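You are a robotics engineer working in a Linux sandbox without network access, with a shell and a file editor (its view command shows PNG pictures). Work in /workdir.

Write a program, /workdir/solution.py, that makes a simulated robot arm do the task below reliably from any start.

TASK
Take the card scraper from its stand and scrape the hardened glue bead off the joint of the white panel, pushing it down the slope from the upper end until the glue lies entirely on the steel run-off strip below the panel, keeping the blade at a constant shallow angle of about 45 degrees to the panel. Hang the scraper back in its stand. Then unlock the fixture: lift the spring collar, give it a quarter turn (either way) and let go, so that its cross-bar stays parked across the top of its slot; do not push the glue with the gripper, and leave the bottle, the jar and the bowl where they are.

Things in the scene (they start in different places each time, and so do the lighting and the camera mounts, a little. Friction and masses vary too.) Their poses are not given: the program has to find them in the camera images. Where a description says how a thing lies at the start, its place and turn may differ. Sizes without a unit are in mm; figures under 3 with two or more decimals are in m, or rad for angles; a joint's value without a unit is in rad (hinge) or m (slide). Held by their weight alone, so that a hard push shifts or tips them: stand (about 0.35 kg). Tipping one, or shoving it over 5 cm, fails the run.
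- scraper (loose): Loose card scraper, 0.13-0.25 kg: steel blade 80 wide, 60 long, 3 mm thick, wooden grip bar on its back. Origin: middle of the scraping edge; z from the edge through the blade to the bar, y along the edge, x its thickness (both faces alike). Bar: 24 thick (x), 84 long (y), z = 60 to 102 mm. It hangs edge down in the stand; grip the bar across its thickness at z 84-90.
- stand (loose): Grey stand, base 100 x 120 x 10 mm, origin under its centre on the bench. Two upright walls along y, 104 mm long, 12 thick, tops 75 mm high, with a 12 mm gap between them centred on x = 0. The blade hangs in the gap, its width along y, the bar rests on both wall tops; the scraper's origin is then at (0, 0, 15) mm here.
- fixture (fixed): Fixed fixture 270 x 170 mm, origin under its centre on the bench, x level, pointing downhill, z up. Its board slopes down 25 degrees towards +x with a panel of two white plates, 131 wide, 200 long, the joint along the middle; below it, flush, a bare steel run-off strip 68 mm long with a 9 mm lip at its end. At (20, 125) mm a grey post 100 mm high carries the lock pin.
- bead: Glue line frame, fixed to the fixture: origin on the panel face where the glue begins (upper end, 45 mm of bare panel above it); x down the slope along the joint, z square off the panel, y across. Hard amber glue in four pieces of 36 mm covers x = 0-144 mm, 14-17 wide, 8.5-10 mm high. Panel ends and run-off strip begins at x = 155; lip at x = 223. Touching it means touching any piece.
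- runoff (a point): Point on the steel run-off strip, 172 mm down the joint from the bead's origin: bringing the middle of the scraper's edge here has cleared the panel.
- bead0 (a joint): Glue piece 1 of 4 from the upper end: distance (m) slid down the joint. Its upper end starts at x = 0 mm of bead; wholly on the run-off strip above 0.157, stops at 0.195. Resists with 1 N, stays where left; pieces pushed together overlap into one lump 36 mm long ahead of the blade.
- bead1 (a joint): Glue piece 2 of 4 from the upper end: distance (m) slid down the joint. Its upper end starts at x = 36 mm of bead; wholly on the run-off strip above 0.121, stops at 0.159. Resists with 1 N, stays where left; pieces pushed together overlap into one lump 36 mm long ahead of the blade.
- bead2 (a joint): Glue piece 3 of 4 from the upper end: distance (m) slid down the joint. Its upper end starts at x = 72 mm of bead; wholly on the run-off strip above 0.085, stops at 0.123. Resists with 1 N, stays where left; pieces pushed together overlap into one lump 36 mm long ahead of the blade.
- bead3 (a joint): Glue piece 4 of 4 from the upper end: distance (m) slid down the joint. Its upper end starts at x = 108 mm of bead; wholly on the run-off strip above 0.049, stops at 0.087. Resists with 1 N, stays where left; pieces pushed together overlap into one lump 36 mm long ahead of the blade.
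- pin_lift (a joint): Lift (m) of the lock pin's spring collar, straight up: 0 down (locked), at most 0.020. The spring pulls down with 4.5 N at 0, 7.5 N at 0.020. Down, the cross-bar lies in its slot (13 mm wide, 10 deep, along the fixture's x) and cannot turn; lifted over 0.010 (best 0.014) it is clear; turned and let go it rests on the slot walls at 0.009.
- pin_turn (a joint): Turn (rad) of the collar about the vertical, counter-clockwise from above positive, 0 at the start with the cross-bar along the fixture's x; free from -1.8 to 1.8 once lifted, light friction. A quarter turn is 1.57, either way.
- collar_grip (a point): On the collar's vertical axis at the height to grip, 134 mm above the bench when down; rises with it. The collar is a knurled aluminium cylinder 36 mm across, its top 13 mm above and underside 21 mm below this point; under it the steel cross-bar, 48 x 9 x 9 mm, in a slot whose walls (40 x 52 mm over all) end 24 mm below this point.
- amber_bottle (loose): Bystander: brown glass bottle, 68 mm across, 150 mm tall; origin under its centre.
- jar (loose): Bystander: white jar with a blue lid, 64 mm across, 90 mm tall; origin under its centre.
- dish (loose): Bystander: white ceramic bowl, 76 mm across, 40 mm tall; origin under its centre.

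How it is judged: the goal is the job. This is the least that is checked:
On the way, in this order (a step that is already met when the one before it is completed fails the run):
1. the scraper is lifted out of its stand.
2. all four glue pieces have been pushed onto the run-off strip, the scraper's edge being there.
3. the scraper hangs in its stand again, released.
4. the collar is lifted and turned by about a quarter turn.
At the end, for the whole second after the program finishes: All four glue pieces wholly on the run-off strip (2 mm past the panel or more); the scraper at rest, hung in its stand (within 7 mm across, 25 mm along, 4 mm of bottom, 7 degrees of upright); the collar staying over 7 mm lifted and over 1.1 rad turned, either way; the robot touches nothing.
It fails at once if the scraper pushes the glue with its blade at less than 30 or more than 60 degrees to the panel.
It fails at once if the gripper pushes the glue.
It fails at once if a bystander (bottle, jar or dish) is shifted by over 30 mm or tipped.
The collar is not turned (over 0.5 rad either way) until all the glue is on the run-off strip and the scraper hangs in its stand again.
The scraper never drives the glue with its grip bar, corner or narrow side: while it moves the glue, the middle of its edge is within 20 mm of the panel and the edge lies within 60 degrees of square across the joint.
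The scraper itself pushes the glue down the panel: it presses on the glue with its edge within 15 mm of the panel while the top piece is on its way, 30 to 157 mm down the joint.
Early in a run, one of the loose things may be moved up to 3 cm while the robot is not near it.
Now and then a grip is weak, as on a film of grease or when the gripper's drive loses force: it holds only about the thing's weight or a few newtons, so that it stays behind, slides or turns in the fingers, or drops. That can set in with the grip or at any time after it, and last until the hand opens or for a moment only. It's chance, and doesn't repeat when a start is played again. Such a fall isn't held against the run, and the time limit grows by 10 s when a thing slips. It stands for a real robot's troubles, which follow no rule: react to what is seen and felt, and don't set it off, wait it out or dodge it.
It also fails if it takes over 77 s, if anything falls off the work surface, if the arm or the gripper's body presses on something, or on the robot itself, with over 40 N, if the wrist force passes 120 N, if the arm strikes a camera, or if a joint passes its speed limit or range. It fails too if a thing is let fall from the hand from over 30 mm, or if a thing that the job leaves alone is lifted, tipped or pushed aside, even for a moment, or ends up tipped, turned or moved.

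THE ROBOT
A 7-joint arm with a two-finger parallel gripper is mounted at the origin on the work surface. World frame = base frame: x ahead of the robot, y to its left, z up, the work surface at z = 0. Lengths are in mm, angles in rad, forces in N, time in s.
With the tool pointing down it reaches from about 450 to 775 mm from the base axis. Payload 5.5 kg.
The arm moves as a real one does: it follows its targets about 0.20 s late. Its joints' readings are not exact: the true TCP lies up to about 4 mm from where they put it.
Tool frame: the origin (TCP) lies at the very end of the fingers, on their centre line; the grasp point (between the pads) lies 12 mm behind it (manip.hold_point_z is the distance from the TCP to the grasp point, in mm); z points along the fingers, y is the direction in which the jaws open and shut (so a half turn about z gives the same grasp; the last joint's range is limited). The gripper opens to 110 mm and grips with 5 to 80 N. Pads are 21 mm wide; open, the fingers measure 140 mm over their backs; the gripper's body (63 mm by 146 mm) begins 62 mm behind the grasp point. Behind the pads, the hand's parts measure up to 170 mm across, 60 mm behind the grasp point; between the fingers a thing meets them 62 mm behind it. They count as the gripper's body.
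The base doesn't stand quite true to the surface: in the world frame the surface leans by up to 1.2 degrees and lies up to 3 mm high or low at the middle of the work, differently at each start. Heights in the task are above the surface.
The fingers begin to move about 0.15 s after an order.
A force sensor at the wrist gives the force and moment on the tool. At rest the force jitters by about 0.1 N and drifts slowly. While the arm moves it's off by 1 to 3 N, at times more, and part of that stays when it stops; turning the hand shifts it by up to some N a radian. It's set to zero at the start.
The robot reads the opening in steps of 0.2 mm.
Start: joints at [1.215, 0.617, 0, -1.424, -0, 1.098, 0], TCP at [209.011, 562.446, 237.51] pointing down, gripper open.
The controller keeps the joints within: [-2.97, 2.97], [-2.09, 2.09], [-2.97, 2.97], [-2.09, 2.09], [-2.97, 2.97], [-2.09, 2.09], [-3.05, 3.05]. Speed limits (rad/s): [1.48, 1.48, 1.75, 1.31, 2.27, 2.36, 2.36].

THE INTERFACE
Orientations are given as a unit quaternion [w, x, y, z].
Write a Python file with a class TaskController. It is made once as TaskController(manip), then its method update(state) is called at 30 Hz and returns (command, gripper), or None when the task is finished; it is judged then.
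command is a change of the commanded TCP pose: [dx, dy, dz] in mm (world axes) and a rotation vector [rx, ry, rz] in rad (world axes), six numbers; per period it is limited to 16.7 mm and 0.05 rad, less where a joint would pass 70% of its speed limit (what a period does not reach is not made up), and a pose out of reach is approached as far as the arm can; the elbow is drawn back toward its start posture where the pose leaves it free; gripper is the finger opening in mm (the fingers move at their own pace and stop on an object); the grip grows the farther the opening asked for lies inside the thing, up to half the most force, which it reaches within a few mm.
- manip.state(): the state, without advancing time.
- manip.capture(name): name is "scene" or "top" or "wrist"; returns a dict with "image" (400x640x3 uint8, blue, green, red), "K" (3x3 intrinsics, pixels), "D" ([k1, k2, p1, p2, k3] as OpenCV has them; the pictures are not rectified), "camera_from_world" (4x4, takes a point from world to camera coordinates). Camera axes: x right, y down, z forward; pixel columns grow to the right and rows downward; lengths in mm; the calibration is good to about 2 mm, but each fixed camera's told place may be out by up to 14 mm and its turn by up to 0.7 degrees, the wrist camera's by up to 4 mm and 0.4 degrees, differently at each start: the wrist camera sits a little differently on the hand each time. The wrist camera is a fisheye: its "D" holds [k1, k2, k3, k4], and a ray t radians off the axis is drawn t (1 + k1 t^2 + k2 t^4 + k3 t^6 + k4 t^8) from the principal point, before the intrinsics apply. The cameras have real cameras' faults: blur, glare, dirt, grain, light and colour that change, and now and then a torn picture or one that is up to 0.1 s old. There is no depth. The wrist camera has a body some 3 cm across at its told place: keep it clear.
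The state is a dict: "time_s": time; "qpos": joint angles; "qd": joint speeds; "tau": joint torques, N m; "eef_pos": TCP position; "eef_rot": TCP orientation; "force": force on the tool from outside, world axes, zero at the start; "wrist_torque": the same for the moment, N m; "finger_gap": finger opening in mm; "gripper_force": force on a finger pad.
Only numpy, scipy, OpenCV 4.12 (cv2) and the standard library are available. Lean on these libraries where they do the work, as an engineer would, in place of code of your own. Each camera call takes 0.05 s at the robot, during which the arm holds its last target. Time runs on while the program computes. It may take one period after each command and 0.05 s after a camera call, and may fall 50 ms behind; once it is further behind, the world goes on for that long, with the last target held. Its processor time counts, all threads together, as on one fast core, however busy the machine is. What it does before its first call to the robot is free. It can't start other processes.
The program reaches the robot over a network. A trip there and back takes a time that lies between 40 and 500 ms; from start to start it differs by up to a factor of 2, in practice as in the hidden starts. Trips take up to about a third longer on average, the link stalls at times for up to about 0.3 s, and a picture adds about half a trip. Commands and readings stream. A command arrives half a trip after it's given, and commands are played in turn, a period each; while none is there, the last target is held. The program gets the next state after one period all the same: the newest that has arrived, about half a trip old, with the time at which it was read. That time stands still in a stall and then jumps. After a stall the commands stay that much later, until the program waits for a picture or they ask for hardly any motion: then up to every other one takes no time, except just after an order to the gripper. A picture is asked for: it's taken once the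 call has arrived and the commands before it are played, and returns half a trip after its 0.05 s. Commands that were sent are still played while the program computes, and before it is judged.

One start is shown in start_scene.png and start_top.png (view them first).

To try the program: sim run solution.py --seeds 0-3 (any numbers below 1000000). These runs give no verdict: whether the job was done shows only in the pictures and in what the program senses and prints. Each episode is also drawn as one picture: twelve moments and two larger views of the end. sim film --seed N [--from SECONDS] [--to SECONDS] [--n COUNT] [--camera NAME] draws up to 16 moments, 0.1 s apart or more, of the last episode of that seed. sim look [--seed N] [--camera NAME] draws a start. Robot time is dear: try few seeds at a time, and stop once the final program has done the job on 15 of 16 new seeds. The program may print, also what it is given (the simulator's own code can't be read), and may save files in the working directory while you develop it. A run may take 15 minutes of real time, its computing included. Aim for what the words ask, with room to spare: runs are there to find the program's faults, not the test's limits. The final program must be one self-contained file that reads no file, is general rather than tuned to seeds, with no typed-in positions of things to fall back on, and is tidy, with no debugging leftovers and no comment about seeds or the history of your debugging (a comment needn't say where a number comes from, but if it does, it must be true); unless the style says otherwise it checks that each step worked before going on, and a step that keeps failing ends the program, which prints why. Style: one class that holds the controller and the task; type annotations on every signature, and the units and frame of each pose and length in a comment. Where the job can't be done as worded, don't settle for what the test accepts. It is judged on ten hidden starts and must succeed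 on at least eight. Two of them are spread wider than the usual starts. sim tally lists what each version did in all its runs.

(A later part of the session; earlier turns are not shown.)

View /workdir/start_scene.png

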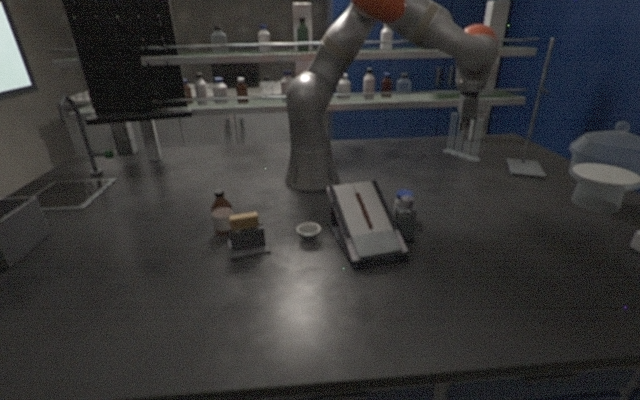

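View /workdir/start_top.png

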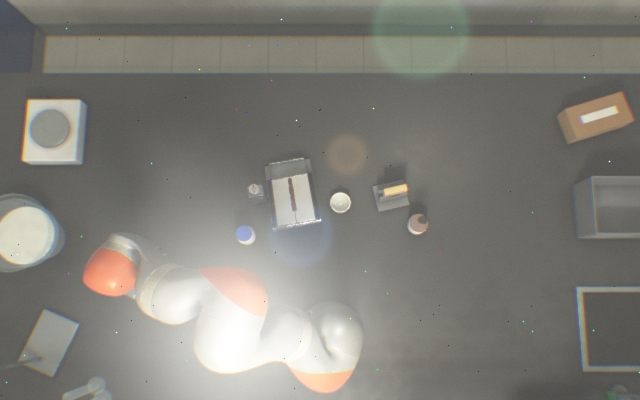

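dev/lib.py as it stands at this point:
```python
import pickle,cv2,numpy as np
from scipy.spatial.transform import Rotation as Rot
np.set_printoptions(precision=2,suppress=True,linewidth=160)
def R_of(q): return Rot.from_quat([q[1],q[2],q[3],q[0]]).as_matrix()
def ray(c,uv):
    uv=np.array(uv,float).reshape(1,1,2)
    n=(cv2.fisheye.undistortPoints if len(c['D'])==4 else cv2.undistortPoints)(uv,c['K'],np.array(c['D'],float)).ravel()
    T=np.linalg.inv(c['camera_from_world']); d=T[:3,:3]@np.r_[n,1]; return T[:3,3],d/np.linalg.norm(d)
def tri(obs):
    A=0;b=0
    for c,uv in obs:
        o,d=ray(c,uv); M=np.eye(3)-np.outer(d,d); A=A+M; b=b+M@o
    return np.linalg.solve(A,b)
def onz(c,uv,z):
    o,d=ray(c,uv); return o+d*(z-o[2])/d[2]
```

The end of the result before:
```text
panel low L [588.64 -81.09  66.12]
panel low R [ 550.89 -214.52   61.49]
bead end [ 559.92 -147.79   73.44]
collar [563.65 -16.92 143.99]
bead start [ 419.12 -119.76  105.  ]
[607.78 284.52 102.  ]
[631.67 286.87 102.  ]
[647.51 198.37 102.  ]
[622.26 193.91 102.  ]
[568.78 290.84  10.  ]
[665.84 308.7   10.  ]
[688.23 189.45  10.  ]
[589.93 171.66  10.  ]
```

```bash
cd /workdir; cat > dev/probe1.py <<'E'
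import numpy as np, pickle, time, cv2
from scipy.spatial.transform import Rotation as Rot
def R_of(q): return Rot.from_quat([q[1],q[2],q[3],q[0]]).as_matrix()
def Rz(d): return Rot.from_euler('z',d,degrees=True).as_matrix()
def Ry(d): return Rot.from_euler('y',d,degrees=True).as_matrix()
def Rx(d): return Rot.from_euler('x',d,degrees=True).as_matrix()
DOWN=np.array([[0,-1,0],[-1,0,0],[0,0,-1.]])
class TaskController:
    def __init__(s,m):
        s.m=m; s.log=[]; s.pics=[]; s.g=110; st=m.state(); s.tag=''
        s.p=np.array(st['eef_pos'],float); s.R=R_of(st['eef_rot']); s.gen=s.run()
    def update(s,st):
        s.st=st; s.log.append((dict(st),s.p.copy(),s.R.copy(),s.g,s.tag))
        try: return next(s.gen),s.g
        except StopIteration:
            pickle.dump((s.log,s.pics),open('/workdir/data/probe1.pkl','wb')); return None
    def move(s,p,R,T):
        p=np.array(p,float);p0,R0=s.p.copy(),s.R.copy(); rv=Rot.from_matrix(R@R0.T).as_rotvec(); n=int(T*30); a0=0
        for i in range(1,n+1):
            u=i/n; a=u*u*(3-2*u); d=np.r_[(p-p0)*(a-a0),rv*(a-a0)]; a0=a
            s.p=s.p+d[:3]; s.R=Rot.from_rotvec(d[3:]).as_matrix()@s.R
            yield d
    def wait(s,T):
        for i in range(int(T*30)): yield np.zeros(6)
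    def cap(s,n='wrist'):
        yield from s.wait(.6)
        c=s.m.capture(n); st=s.m.state(); s.pics.append((n,c,st))
    def run(s):
        F=np.array([512,-132,0.]);RF=Rz(-15.5); B=np.array([627.3,240.9,0]);RB=Rz(9.6)
        yield from s.move([450,200,300],Rz(-60)@DOWN,2)
        for p,a,T in [([-60,0,220],-90,2),([0,-90,200],0,2),([20,50,200],0,1),([20,125,180],0,1),([20,60,200],50,1.5)]:
            yield from s.move(F+RF@p,RF@Rz(a)@DOWN,T); yield from s.cap()
        s.g=60
        yield from s.move(B+RB@[0,-60,170],RB@DOWN,2); yield from s.cap()
        yield from s.move(B+RB@[0,0,130],RB@DOWN,1); yield from s.cap()
        s.tag='grip'
        yield from s.move(B+[0,0,89.5],RB@DOWN,1); yield from s.cap()
        s.g=10; yield from s.wait(.6); yield from s.cap()
        s.tag='lift'
        yield from s.move(B+[0,0,175],RB@DOWN,1.2); yield from s.cap()
        s.tag='carry'
        yield from s.move(B+[0,0,270],RB@DOWN,.8)
        RP=RF@Ry(25); P0=F+[0,0,92]+RP@[-89,0,0]; RS=RF@Ry(-20)
        def tcp(x,z): return P0+RP@[x,0,z]+RS@[0,0,74.5]
        yield from s.move(tcp(-22,60),RS@DOWN,2.5); yield from s.cap()
        yield from s.move(tcp(-22,10),RS@DOWN,1); yield from s.cap()
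        s.tag='touch'; f0=s.st['force'].copy(); z=10
        while z>-10 and (s.st['force']-f0)@RP[:,2]<10:
            z-=.1; d=tcp(-22,z)-s.p; s.p=s.p+d; yield np.r_[d,0,0,0]
        print('z',z); yield from s.cap()
        while (s.st['force']-f0)@RP[:,2]>2:
            z+=.05; d=tcp(-22,z)-s.p; s.p=s.p+d; yield np.r_[d,0,0,0]
        print('z',z); s.tag='scrape'
        for x in np.arange(-22,175,1.):
            z+=np.clip(((s.st['force']-f0)@RP[:,2]-3)*.01,-.06,.15)
            d=tcp(x,z)-s.p; s.p=s.p+d; yield np.r_[d,0,0,0]
        print('z',z); yield from s.cap(); s.tag='away'
        yield from s.move(tcp(150,50),RS@DOWN,1); yield from s.cap()
        yield from s.move(s.p+[0,0,90],RS@DOWN,1)
        yield from s.move(B+[0,0,250],RB@DOWN,2)
        yield from s.move(B+[0,0,170],RB@DOWN,1); yield from s.cap(); s.tag='hang'
        yield from s.move(B+[0,0,89.5],RB@DOWN,2.5); yield from s.wait(.5); s.g=60; yield from s.wait(.8)
        yield from s.move(B+[0,0,200],RB@DOWN,1)
        C=F+RF@[20,125,0]
        yield from s.move(C+[0,0,200],RF@DOWN,1.5); yield from s.cap()
        yield from s.move(C+[0,0,121.5],RF@DOWN,1.2); yield from s.cap(); s.tag='collar'
        s.g=25; yield from s.wait(.6); yield from s.cap(); s.tag='clift'
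        yield from s.move(C+[0,0,135.5],RF@DOWN,1); yield from s.cap(); s.tag='turn'
        yield from s.move(C+[0,0,135.5],RF@Rz(-90)@DOWN,2); yield from s.cap(); s.tag='lower'
        yield from s.move(C+[0,0,130.5],s.R,1); s.g=60; yield from s.wait(.5); yield from s.cap()
        yield from s.move(C+[0,0,190],s.R,1); yield from s.cap()
E
sim run dev/probe1.py --seeds 0
cat > dev/v3.py <<'E'
from lib import *
log,pics=pickle.load(open('data/probe1.pkl','rb'))
W=[p[1]['image'] for p in pics if p[0]=='wrist']
def z(I,g=2.5): return (255*(cv2.resize(I[70:280,170:450],None,fx=2.5,fy=2.5,interpolation=cv2.INTER_CUBIC)/255.)**g).astype(np.uint8)
print(len(W))
W+= [W[-1]*0]*6
for k in (0,1): cv2.imwrite(f'm{k}.png',np.vstack([np.hstack([z(I) for I in W[i:i+3]]) for i in range(k*12,k*12+12,3)]))
for st,p,R,g,tag in log[::4]:
  if tag not in('','away'): print(tag,round(st['time_s'],2),st['eef_pos']-p,p,st['force'],st['wrist_torque'],round(st['finger_gap'],1),round(st['gripper_force'],1))
E
python3 dev/v3.py >out.txt; awk 'NR%2' out.txt
```

View /workdir/m0.png

View /workdir/m1.png

```text
seed 0: ran (70.43 s, 0.07 s of it while the program computed)
  peaks (forces smoothed over 0.04 s; joint_speed as a share of its limit): {'wrist_N': 3.82, 'joint_speed': 0.54}
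  printed:
    z -10.099999999999962
    z -10.099999999999962
    z -15.902969807947322
seed 0 drawn, picture: /workdir/pics/film_2_0.png
1 run
23
grip 17.96 [ 0.03 -0.02  5.18] [627.3  240.9  124.41] [-1.34  0.05  0.37] [-0.01  0.04  0.01] 60.0 0.0
grip 18.23 [ 0.05 -0.01 12.81] [627.3  240.9  109.75] [-1.57 -0.76  0.21] [-0.01  0.04  0.  ] 60.0 0.0
grip 18.49 [ 0.05 -0.04 13.34] [627.3  240.9   95.09] [-1.17  0.03  0.15] [-0.01  0.02 -0.01] 60.0 0.0
grip 18.76 [-0.01 -0.02  5.55] [627.3 240.9  89.5] [-1.23 -0.01  0.11] [ 0.    0.04 -0.  ] 60.0 0.0
grip 19.02 [ 0.01 -0.01  0.62] [627.3 240.9  89.5] [-1.09 -0.26 -0.16] [-0.    0.03 -0.01] 60.0 0.0
grip 19.29 [ 0.02 -0.02  0.06] [627.3 240.9  89.5] [-1.13 -0.16 -0.04] [-0.01  0.01  0.  ] 60.0 0.0
grip 19.69 [ 0.01 -0.03 -0.01] [627.3 240.9  89.5] [-0.93 -0.04  0.06] [ 0.    0.03 -0.  ] 57.0 0.0
grip 19.96 [-0.01 -0.03 -0.03] [627.3 240.9  89.5] [-1.15  0.01  0.05] [-0.01  0.03 -0.01] 23.8 39.8
grip 20.23 [-0.01 -0.04 -0.03] [627.3 240.9  89.5] [-1.25 -0.01 -0.04] [-0.01  0.04  0.01] 23.8 39.8
grip 20.49 [-0.01 -0.    0.01] [627.3 240.9  89.5] [-1.38 -0.08 -0.06] [-0.03  0.05 -0.  ] 23.8 39.8
lift 20.89 [-0.02 -0.03 -1.69] [627.3  240.9   91.18] [-1.34 -0.2   0.  ] [-0.04  0.09  0.01] 23.8 39.8
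lift 21.16 [ -0.13  -0.06 -15.14] [627.3  240.9  108.57] [-0.86 -0.   -2.44] [-0.02  0.02  0.  ] 23.8 39.8
lift 21.43 [ -0.03  -0.04 -24.38] [627.3  240.9  135.81] [-0.88  0.65 -2.42] [0.01 0.03 0.  ] 23.8 39.8
lift 21.69 [  0.07  -0.   -23.81] [627.3  240.9  161.64] [-1.71  0.32 -1.61] [-0.01  0.04 -0.01] 23.8 39.8
lift 21.96 [  0.08   0.01 -12.87] [627.3  240.9  174.81] [-0.87  0.86 -1.47] [-0.    0.01 -0.  ] 23.8 39.8
lift 22.23 [-0.   -0.02 -1.82] [627.3 240.9 175. ] [-1.13  0.1  -1.7 ] [0.01 0.02 0.01] 23.8 39.8
lift 22.49 [-0.05 -0.01 -0.26] [627.3 240.9 175. ] [-1.16  0.24 -2.09] [-0.    0.02  0.01] 23.8 39.8
carry 22.89 [ -0.07  -0.06 -10.56] [627.3  240.9  185.65] [-0.9   0.53 -2.55] [ 0.    0.01 -0.01] 23.8 39.8
carry 23.16 [ -0.08  -0.03 -36.99] [627.3  240.9  228.42] [-1.87  0.73 -2.98] [-0.01  0.03 -0.02] 23.8 39.8
carry 23.43 [  0.24   0.07 -34.11] [627.3  240.9  265.92] [-1.18  0.58 -1.18] [0.01 0.02 0.  ] 23.8 39.8
carry 23.69 [ 2.86  4.35 -6.77] [624.59 236.49 269.91] [-2.38  0.03 -0.62] [-0.    0.02  0.  ] 23.8 39.8
carry 23.96 [12.43 20.24 -0.37] [610.37 213.32 269.47] [ 0.33  0.73 -1.98] [ 0.06  0.   -0.  ] 23.8 39.8
carry 24.23 [21.5  34.58  0.6 ] [586.68 174.71 268.72] [ 0.22  0.34 -1.45] [ 0.04  0.04 -0.02] 23.8 39.8
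carry 24.49 [27.98 44.39  1.02] [556.6  125.72 267.77] [-1.23 -0.36 -2.12] [0.04 0.14 0.01] 23.8 39.8
carry 24.76 [31.43 49.46  1.25] [523.24  71.37 266.72] [-1.68 -0.11 -2.81] [0.05 0.25 0.  ] 23.8 39.8
carry 25.02 [31.87 49.8   1.3 ] [489.69  16.7  265.66] [-0.27 -0.24 -3.2 ] [ 0.05  0.33 -0.  ] 23.8 39.8
carry 25.29 [29.32 45.65  1.2 ] [459.04 -33.24 264.69] [-0.34 -0.23 -2.04] [0.07 0.43 0.01] 23.8 39.8
carry 25.56 [24.73 37.01  1.36] [434.38 -73.42 263.91] [-1.16  0.18 -3.31] [ 0.09  0.6  -0.01] 23.8 39.8
carry 25.82 [30.47 22.32  8.16] [418.8  -98.79 263.42] [-0.38 -0.52 -1.63] [ 0.1   0.52 -0.01] 23.8 39.8
carry 26.09 [31.76  2.88 14.45] [ 414.94 -105.08  263.3 ] [-0.39 -0.93 -1.59] [ 0.09  0.6  -0.01] 23.8 39.8
carry 26.36 [30.85 -4.26 16.11] [ 414.94 -105.08  263.3 ] [-0.24 -0.22 -2.19] [ 0.14  0.59 -0.  ] 23.8 39.8
carry 26.62 [30.75 -5.01 16.29] [ 414.94 -105.08  263.3 ] [-0.19 -0.   -2.09] [0.15 0.61 0.01] 23.8 39.8
carry 26.92 [34.31 -6.08 24.25] [ 411.37 -104.09  255.35] [-0.3   0.18 -2.12] [0.16 0.59 0.02] 23.8 39.8
carry 27.3 [42.42 -8.25 39.36] [ 403.74 -101.98  238.38] [ 0.04  0.12 -2.22] [ 0.16  0.62 -0.01] 23.8 39.8
carry 27.57 [ 51.33 -10.44  47.68] [ 396.69 -100.02  222.69] [-0.23  0.45 -1.83] [0.15 0.59 0.01] 23.8 39.8
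carry 27.82 [ 56.13 -11.36  40.98] [394.58 -99.44 217.98] [-0.13  0.28 -1.89] [0.15 0.55 0.01] 23.8 39.8
carry 28.1 [ 58.14 -11.59  31.59] [394.58 -99.44 217.98] [ 0.28  0.11 -2.18] [0.15 0.55 0.01] 23.8 39.8
carry 28.37 [ 58.6  -11.65  29.48] [394.58 -99.44 217.98] [-0.27  0.24 -1.95] [ 0.13  0.56 -0.  ] 23.8 39.8
touch 28.98 [ 58.99 -11.77  29.85] [394.25 -99.35 217.26] [ 0.01  0.4  -1.96] [0.16 0.54 0.  ] 23.8 39.8
touch 29.24 [ 59.41 -11.9   30.11] [393.93 -99.26 216.53] [-0.14  0.02 -1.99] [0.14 0.54 0.02] 23.8 39.8
touch 29.51 [ 59.88 -11.98  30.33] [393.6  -99.16 215.81] [-0.23  0.36 -2.1 ] [0.13 0.54 0.  ] 23.8 39.8
touch 29.77 [ 60.31 -12.08  30.49] [393.27 -99.07 215.08] [-0.2   0.41 -1.92] [0.15 0.55 0.  ] 23.8 39.8
touch 30.04 [ 60.72 -12.19  30.65] [392.95 -98.98 214.36] [-0.18  0.1  -2.  ] [0.14 0.54 0.02] 23.8 39.8
touch 30.15 [ 61.1  -12.28  31.15] [392.62 -98.89 213.63] [-0.25  0.12 -1.87] [ 0.13  0.55 -0.  ] 23.8 39.8
touch 30.57 [ 61.6  -12.38  31.18] [392.3  -98.8  212.91] [-0.01 -0.09 -2.09] [0.13 0.55 0.01] 23.8 39.8
touch 30.84 [ 62.03 -12.47  31.2 ] [391.97 -98.71 212.18] [ 0.    0.29 -1.83] [0.14 0.54 0.01] 23.8 39.8
touch 31.11 [ 62.48 -12.6   31.38] [391.65 -98.62 211.46] [-0.11  0.11 -1.84] [0.15 0.55 0.  ] 23.8 39.8
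touch 31.38 [ 62.93 -12.7   31.56] [391.32 -98.53 210.73] [-0.04  0.14 -1.92] [0.13 0.54 0.  ] 23.8 39.8
touch 31.64 [ 63.35 -12.79  31.72] [390.99 -98.44 210.01] [-0.19  0.26 -1.84] [0.13 0.56 0.01] 23.8 39.8
touch 31.91 [ 63.78 -12.88  31.9 ] [390.67 -98.35 209.28] [ 0.09  0.05 -2.02] [0.14 0.54 0.01] 23.8 39.8
touch 32.17 [ 64.23 -13.01  32.06] [390.34 -98.26 208.56] [-0.12  0.17 -1.73] [0.15 0.55 0.01] 23.8 39.8
touch 32.44 [ 64.66 -13.09  32.23] [390.02 -98.17 207.83] [-0.13  0.25 -1.74] [0.14 0.53 0.  ] 23.8 39.8
touch 32.71 [ 65.1 -13.2  32.4] [389.69 -98.08 207.11] [-0.03  0.22 -1.94] [0.13 0.53 0.  ] 23.8 39.8
touch 32.98 [ 65.51 -13.29  32.58] [389.36 -97.99 206.38] [-0.28  0.21 -1.65] [0.13 0.55 0.01] 23.8 39.8
touch 33.24 [ 65.98 -13.39  32.75] [389.04 -97.9  205.66] [ 0.12  0.27 -1.88] [0.12 0.55 0.01] 23.8 39.8
touch 33.51 [ 66.39 -13.51  32.92] [388.71 -97.81 204.93] [-0.2   0.37 -1.67] [ 0.14  0.54 -0.  ] 23.8 39.8
touch 33.77 [ 66.81 -13.62  33.09] [388.39 -97.72 204.2 ] [ 0.08  0.22 -1.93] [0.15 0.53 0.02] 23.8 39.8
touch 34.04 [ 67.23 -13.71  33.23] [388.06 -97.63 203.48] [ 0.03  0.08 -1.7 ] [0.13 0.54 0.02] 23.8 39.8
touch 34.31 [ 67.71 -13.81  33.45] [387.74 -97.54 202.75] [-0.21  0.23 -1.91] [ 0.14  0.53 -0.  ] 23.8 39.8
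touch 34.58 [ 68.09 -13.9   33.55] [387.41 -97.45 202.03] [-0.1  -0.06 -1.85] [0.14 0.53 0.01] 23.8 39.8
touch 34.84 [ 68.54 -14.01  33.73] [387.08 -97.36 201.3 ] [-0.11  0.28 -1.77] [0.14 0.53 0.01] 23.8 39.8
touch 35.11 [ 68.98 -14.1   33.89] [386.76 -97.27 200.58] [ 0.22  0.21 -1.96] [0.13 0.52 0.01] 23.8 39.8
touch 35.38 [ 69.39 -14.23  34.05] [386.43 -97.18 199.85] [ 0.05  0.2  -1.97] [ 0.15  0.54 -0.01] 23.8 39.8
touch 35.64 [ 69.55 -14.24  33.68] [386.39 -97.17 199.76] [ 0.08 -0.   -1.87] [0.14 0.53 0.01] 23.8 39.8
touch 35.91 [ 69.55 -14.27  33.57] [386.39 -97.17 199.76] [-0.17 -0.02 -1.98] [0.14 0.53 0.  ] 23.8 39.8
scrape 36.31 [ 66.15 -13.28  35.31] [389.83 -98.12 197.95] [-0.2  -0.07 -1.4 ] [0.14 0.53 0.01] 23.8 39.8
scrape 36.58 [ 60.6  -11.9   34.65] [ 396.72 -100.03  194.35] [-0.17  0.44 -2.03] [ 0.14  0.54 -0.  ] 23.8 39.8
scrape 36.84 [ 60.26 -11.81  34.79] [ 403.61 -101.94  190.75] [-0.26 -0.16 -1.67] [0.14 0.52 0.02] 23.8 39.8
scrape 37.11 [ 60.25 -11.82  34.78] [ 410.5  -103.85  187.16] [-0.3  -0.31 -1.81] [0.14 0.52 0.01] 23.8 39.8
scrape 37.38 [ 60.23 -11.81  34.76] [ 417.4  -105.76  183.58] [ 0.28  0.17 -1.61] [0.13 0.53 0.01] 23.8 39.8
scrape 37.64 [ 60.25 -11.82  34.78] [ 424.28 -107.67  179.98] [-0.51  0.04 -2.07] [0.13 0.53 0.01] 23.8 39.8
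scrape 37.91 [ 60.24 -11.82  34.78] [ 431.18 -109.59  176.39] [-0.27 -0.26 -1.5 ] [0.14 0.54 0.01] 23.8 39.8
scrape 38.17 [ 60.26 -11.83  34.79] [ 438.07 -111.5   172.81] [-0.51 -0.08 -1.51] [0.13 0.52 0.  ] 23.8 39.8
scrape 38.44 [ 60.24 -11.85  34.78] [ 444.97 -113.41  169.23] [ 0.18 -0.12 -1.61] [0.13 0.52 0.02] 23.8 39.8
scrape 38.71 [ 60.24 -11.81  34.8 ] [ 451.86 -115.32  165.63] [ 0.09  0.24 -2.14] [ 0.14  0.53 -0.  ] 23.8 39.8
scrape 38.98 [ 60.24 -11.81  34.8 ] [ 458.75 -117.23  162.03] [ 0.12  0.6  -1.99] [0.13 0.5  0.01] 23.8 39.8
scrape 39.24 [ 60.25 -11.84  34.8 ] [ 465.63 -119.14  158.42] [-0.74  0.55 -2.21] [0.15 0.52 0.  ] 23.8 39.8
scrape 39.51 [ 60.24 -11.85  34.78] [ 472.52 -121.05  154.82] [-0.6   0.26 -2.17] [0.14 0.53 0.01] 23.8 39.8
scrape 39.77 [ 60.23 -11.81  34.79] [ 479.41 -122.96  151.22] [-0.48 -0.03 -1.83] [0.14 0.51 0.  ] 23.8 39.8
scrape 40.04 [ 60.26 -11.82  34.81] [ 486.3  -124.87  147.62] [-0.56  0.58 -2.15] [0.14 0.52 0.01] 23.8 39.8
scrape 40.31 [ 60.22 -11.8   34.75] [ 493.19 -126.78  144.03] [-0.18  0.69 -2.22] [0.14 0.52 0.01] 23.8 39.8
scrape 40.58 [ 60.25 -11.83  34.79] [ 500.08 -128.69  140.43] [ 0.04  0.43 -1.87] [0.15 0.52 0.01] 23.8 39.8
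scrape 40.84 [ 60.2  -11.83  34.74] [ 506.97 -130.61  136.84] [-0.53  0.3  -1.86] [0.14 0.51 0.01] 23.8 39.8
scrape 41.11 [ 60.23 -11.82  34.77] [ 513.86 -132.52  133.25] [-0.37  0.11 -1.88] [0.15 0.53 0.  ] 23.8 39.8
scrape 41.38 [ 60.23 -11.82  34.77] [ 520.75 -134.43  129.65] [-0.4   0.09 -1.98] [0.14 0.53 0.  ] 23.8 39.8
scrape 41.64 [ 60.22 -11.85  34.78] [ 527.64 -136.34  126.04] [-0.41  0.12 -1.88] [0.13 0.51 0.02] 23.8 39.8
scrape 41.91 [ 60.24 -11.79  34.78] [ 534.52 -138.25  122.44] [-0.22 -0.15 -1.81] [0.14 0.52 0.  ] 23.8 39.8
scrape 42.17 [ 60.23 -11.84  34.76] [ 541.41 -140.16  118.84] [ 0.3  -0.1  -2.03] [0.14 0.53 0.01] 23.8 39.8
scrape 42.44 [ 60.23 -11.83  34.76] [ 548.31 -142.07  115.26] [-0.43 -0.01 -1.61] [0.14 0.51 0.  ] 23.8 39.8
scrape 42.71 [ 60.22 -11.81  34.73] [ 555.2  -143.98  111.67] [-0.02  0.06 -1.63] [0.13 0.5  0.01] 23.8 39.8
scrape 42.98 [ 65.61 -13.32  31.95] [ 555.2  -143.98  111.67] [-0.09  0.37 -2.  ] [0.14 0.51 0.  ] 23.8 39.8
scrape 43.24 [ 66.53 -13.55  31.46] [ 555.2  -143.98  111.67] [-0.31  0.23 -1.94] [0.16 0.51 0.01] 23.8 39.8
hang 50.32 [ 66.67 -13.64  33.72] [627.3  240.9  167.45] [-0.97  0.09 -1.68] [ 0.   -0.07 -0.01] 23.8 39.8
hang 50.58 [ 66.67 -13.61  37.46] [627.3  240.9  160.57] [-1.    0.11 -1.65] [ 0.03 -0.07 -0.01] 23.8 39.8
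hang 50.73 [ 66.68 -13.63  43.99] [627.3  240.9  150.55] [-1.1   0.37 -1.23] [ 0.02 -0.09 -0.01] 23.8 39.8
hang 51.12 [ 66.71 -13.65  46.61] [627.3  240.9  138.54] [-1.68 -0.12 -1.36] [ 0.01 -0.06 -0.  ] 23.8 39.8
hang 51.38 [ 66.7  -13.63  48.89] [627.3  240.9  125.73] [-0.92 -0.3  -1.71] [ 0.02 -0.08 -0.01] 23.8 39.8
hang 51.65 [ 66.7  -13.63  48.9 ] [627.3  240.9  113.29] [-1.23  0.13 -2.15] [ 0.03 -0.07  0.01] 23.8 39.8
hang 51.92 [ 66.66 -13.63  47.18] [627.3  240.9  102.38] [-1.62  0.17 -2.23] [ 0.01 -0.07 -0.01] 23.8 39.8
hang 52.17 [ 66.67 -13.65  44.2 ] [627.3  240.9   94.19] [-0.88  0.18 -2.16] [-0.   -0.09 -0.01] 23.8 39.8
hang 52.45 [ 66.67 -13.61  38.9 ] [627.3  240.9   89.88] [-1.36 -0.3  -1.14] [-0.   -0.08 -0.01] 23.8 39.8
hang 52.72 [ 66.65 -13.63  33.39] [627.3 240.9  89.5] [-1.03  0.42 -2.11] [ 0.02 -0.07 -0.01] 23.8 39.8
hang 52.98 [ 66.65 -13.62  31.62] [627.3 240.9  89.5] [-1.05 -0.11 -1.8 ] [ 0.03 -0.09 -0.01] 23.8 39.8
hang 53.25 [ 66.66 -13.65  31.42] [627.3 240.9  89.5] [-1.06  0.05 -1.73] [ 0.03 -0.08 -0.  ] 23.8 39.8
hang 53.52 [ 66.71 -13.62  31.54] [627.3 240.9  89.5] [-0.9   0.07  0.26] [ 0.02 -0.04  0.01] 59.4 0.0
hang 53.78 [ 66.72 -13.62  31.55] [627.3 240.9  89.5] [-1.03  0.12  0.08] [ 0.01 -0.06 -0.  ] 60.0 0.0
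hang 54.05 [ 66.69 -13.64  20.25] [627.3  240.9  100.99] [-1.08  0.12 -0.04] [ 0.01 -0.07 -0.01] 60.0 0.0
hang 54.32 [ 66.66 -13.6   -4.4 ] [627.3  240.9  139.23] [-0.83 -0.36 -0.84] [ 0.02 -0.04  0.01] 60.0 0.0
hang 54.58 [ 66.89 -13.52  -9.85] [627.3  240.9  180.62] [-1.02 -0.34  0.23] [ 0.01 -0.05 -0.02] 60.0 0.0
hang 54.85 [ 66.98 -13.55   9.8 ] [627.3 240.9 200. ] [-1.46 -0.83  0.34] [ 0.01 -0.04 -0.  ] 60.0 0.0
hang 55.12 [71.71  6.62 28.69] [622.07 219.35 200.  ] [-0.89  0.4   0.43] [ 0.09 -0.05 -0.02] 60.0 0.0
hang 55.38 [79.19 36.93 31.26] [609.18 166.31 200.  ] [-0.37  1.06  1.19] [ 0.08 -0.07 -0.01] 60.0 0.0
hang 55.65 [83.64 52.88 31.59] [592.86  99.13 200.  ] [-1.72 -0.04  0.43] [ 0.03 -0.06 -0.01] 60.0 0.0
hang 55.92 [83.51 51.31 31.63] [577.34  35.22 200.  ] [ 0.06 -0.13 -0.31] [ 0.01 -0.07 -0.  ] 60.0 0.0
hang 56.18 [78.67 32.22 31.58] [566.82  -8.05 200.  ] [-1.65 -0.31 -0.81] [-0.06 -0.06 -0.01] 60.0 0.0
hang 56.45 [70.18 -0.87 31.57] [564.68 -16.89 200.  ] [-1.15 -1.58  0.3 ] [-0.1  -0.05 -0.  ] 60.0 0.0
hang 56.72 [ 67.07 -12.32  31.52] [564.68 -16.89 200.  ] [-0.09 -0.04  0.35] [-0.03 -0.08  0.  ] 60.0 0.0
hang 57.15 [ 66.7  -13.57  31.69] [564.68 -16.89 199.82] [-0.34  0.36  0.2 ] [-0.02 -0.08 -0.02] 60.0 0.0
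hang 57.42 [ 66.75 -13.65  42.09] [564.68 -16.89 187.73] [-0.24  0.38  0.89] [-0.   -0.06  0.01] 60.0 0.0
hang 57.68 [ 66.78 -13.64  52.46] [564.68 -16.89 164.02] [-0.99  0.07  0.16] [ 0.  -0.1 -0. ] 60.0 0.0
hang 57.95 [ 66.82 -13.65  54.29] [564.68 -16.89 139.01] [-0.2   0.05  0.11] [-0.01 -0.09  0.  ] 60.0 0.0
hang 58.22 [ 66.76 -13.66  46.63] [564.68 -16.89 123.04] [-0.44  0.1   0.32] [-0.03 -0.1  -0.01] 60.0 0.0
hang 58.48 [ 66.66 -13.62  34.29] [564.68 -16.89 121.5 ] [-0.01  0.01 -0.04] [-0.02 -0.08 -0.01] 60.0 0.0
hang 58.75 [ 66.67 -13.62  31.74] [564.68 -16.89 121.5 ] [-0.24  0.36  0.1 ] [-0.01 -0.09 -0.  ] 60.0 0.0
collar 59.16 [ 66.69 -13.62  31.52] [564.68 -16.89 121.5 ] [-0.17  0.4   0.15] [-0.01 -0.08  0.01] 60.0 0.0
collar 59.42 [ 66.71 -13.62  31.51] [564.68 -16.89 121.5 ] [-0.24  0.42 -0.03] [-0.01 -0.09  0.  ] 28.1 0.0
collar 59.69 [ 66.71 -13.59  31.52] [564.68 -16.89 121.5 ] [0.04 0.58 0.19] [-0.01 -0.08  0.01] 25.1 0.0
collar 59.96 [ 66.68 -13.62  31.49] [564.68 -16.89 121.5 ] [-0.09  0.4   0.1 ] [-0.01 -0.08  0.01] 25.1 0.0
collar 60.23 [ 66.71 -13.61  31.5 ] [564.68 -16.89 121.5 ] [-0.07  0.39  0.1 ] [-0.02 -0.09  0.01] 25.1 0.0
clift 60.63 [ 66.7  -13.62  29.73] [564.68 -16.89 123.43] [-0.02  0.58  0.08] [-0.01 -0.1  -0.  ] 25.1 0.0
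clift 60.9 [ 66.7  -13.63  27.09] [564.68 -16.89 128.5 ] [0.29 0.33 0.14] [-0.03 -0.09 -0.  ] 25.1 0.0
clift 61.17 [ 66.72 -13.57  26.89] [564.68 -16.89 133.57] [-0.41  0.3   0.02] [-0.03 -0.08 -0.  ] 25.1 0.0
clift 61.43 [ 66.74 -13.64  29.6 ] [564.68 -16.89 135.5 ] [-0.54 -0.05  0.6 ] [-0.01 -0.08 -0.  ] 25.1 0.0
clift 61.7 [ 66.72 -13.61  31.29] [564.68 -16.89 135.5 ] [-0.19  0.36 -0.22] [-0.02 -0.08 -0.  ] 25.1 0.0
clift 61.97 [ 66.73 -13.6   31.52] [564.68 -16.89 135.5 ] [-0.2   0.42 -0.13] [ 0.01 -0.08  0.  ] 25.1 0.0
turn 62.39 [ 66.71 -13.58  31.51] [564.68 -16.89 135.5 ] [-0.22  0.47  0.08] [-0.01 -0.09 -0.01] 25.1 0.0
turn 62.66 [ 66.69 -13.62  31.49] [564.68 -16.89 135.5 ] [0.41 0.02 0.27] [-0.   -0.09  0.02] 25.1 0.0
turn 62.92 [ 66.67 -13.57  31.47] [564.68 -16.89 135.5 ] [0.13 0.15 0.04] [-0.07 -0.09  0.  ] 25.1 0.0
turn 63.19 [ 66.64 -13.59  31.41] [564.68 -16.89 135.5 ] [1.28 0.11 0.22] [-0.08 -0.1  -0.01] 25.1 0.0
turn 63.46 [ 66.65 -13.57  31.46] [564.68 -16.89 135.5 ] [1.04 0.37 0.78] [-0.12 -0.1   0.02] 25.1 0.0
turn 63.73 [ 66.68 -13.55  31.47] [564.68 -16.89 135.5 ] [ 2.71 -1.23 -0.76] [-0.14 -0.08  0.01] 25.1 0.0
turn 63.98 [ 66.68 -13.59  31.48] [564.68 -16.89 135.5 ] [ 1.   -1.51  0.13] [-0.16 -0.08  0.02] 25.1 0.0
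turn 64.26 [ 66.7  -13.61  31.52] [564.68 -16.89 135.5 ] [ 1.22 -1.78  0.11] [-0.17 -0.06  0.02] 25.1 0.0
turn 64.53 [ 66.69 -13.62  31.49] [564.68 -16.89 135.5 ] [ 1.78 -1.94  0.27] [-0.16 -0.05  0.01] 25.1 0.0
lower 64.93 [ 66.69 -13.64  31.51] [564.68 -16.89 135.48] [ 1.97 -2.21  0.26] [-0.16 -0.05  0.02] 25.1 0.0
lower 65.2 [ 66.71 -13.62  32.45] [564.68 -16.89 134.42] [ 1.99 -2.29  0.25] [-0.18 -0.03  0.03] 25.1 0.0
lower 65.47 [ 66.69 -13.61  33.18] [564.68 -16.89 132.5 ] [ 1.91 -1.94  0.23] [-0.17 -0.06  0.02] 25.1 0.0
lower 65.57 [ 66.72 -13.61  34.18] [564.68 -16.89 130.87] [ 1.81 -2.18  0.56] [-0.16 -0.05  0.02] 25.1 0.0
lower 66.0 [ 66.7  -13.61  32.49] [564.68 -16.89 130.5 ] [ 2.02 -2.36  0.08] [-0.15 -0.05  0.02] 25.1 0.0
lower 66.27 [ 66.7  -13.65  31.66] [564.68 -16.89 130.5 ] [ 1.75 -2.32  0.29] [-0.19 -0.06  0.03] 25.1 0.0
lower 66.53 [ 66.7  -13.62  31.54] [564.68 -16.89 130.5 ] [ 1.98 -2.29  0.2 ] [-0.19 -0.05  0.02] 59.6 0.0
lower 66.8 [ 66.7  -13.62  31.53] [564.68 -16.89 130.5 ] [ 1.87 -2.21  0.15] [-0.16 -0.05  0.03] 60.0 0.0
lower 67.37 [ 66.72 -13.62  30.76] [564.68 -16.89 131.26] [ 1.89 -2.3   0.16] [-0.17 -0.05  0.03] 60.0 0.0
lower 67.63 [ 66.66 -13.63  18.84] [564.68 -16.89 145.93] [ 1.95 -2.11 -0.4 ] [-0.17 -0.05  0.01] 60.0 0.0
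lower 67.9 [ 66.73 -13.6   10.99] [564.68 -16.89 169.06] [ 1.84 -2.   -0.52] [-0.18 -0.04  0.02] 60.0 0.0
lower 68.17 [ 66.8  -13.62  14.8 ] [564.68 -16.89 187.11] [ 1.72 -2.23  0.35] [-0.16 -0.06  0.01] 60.0 0.0
lower 68.43 [ 66.79 -13.6   27.67] [564.68 -16.89 190.  ] [ 2.06 -2.4   0.36] [-0.16 -0.06  0.03] 60.0 0.0
lower 68.7 [ 66.72 -13.62  31.14] [564.68 -16.89 190.  ] [ 1.7  -2.31  0.08] [-0.17 -0.05  0.01] 60.0 0.0
```

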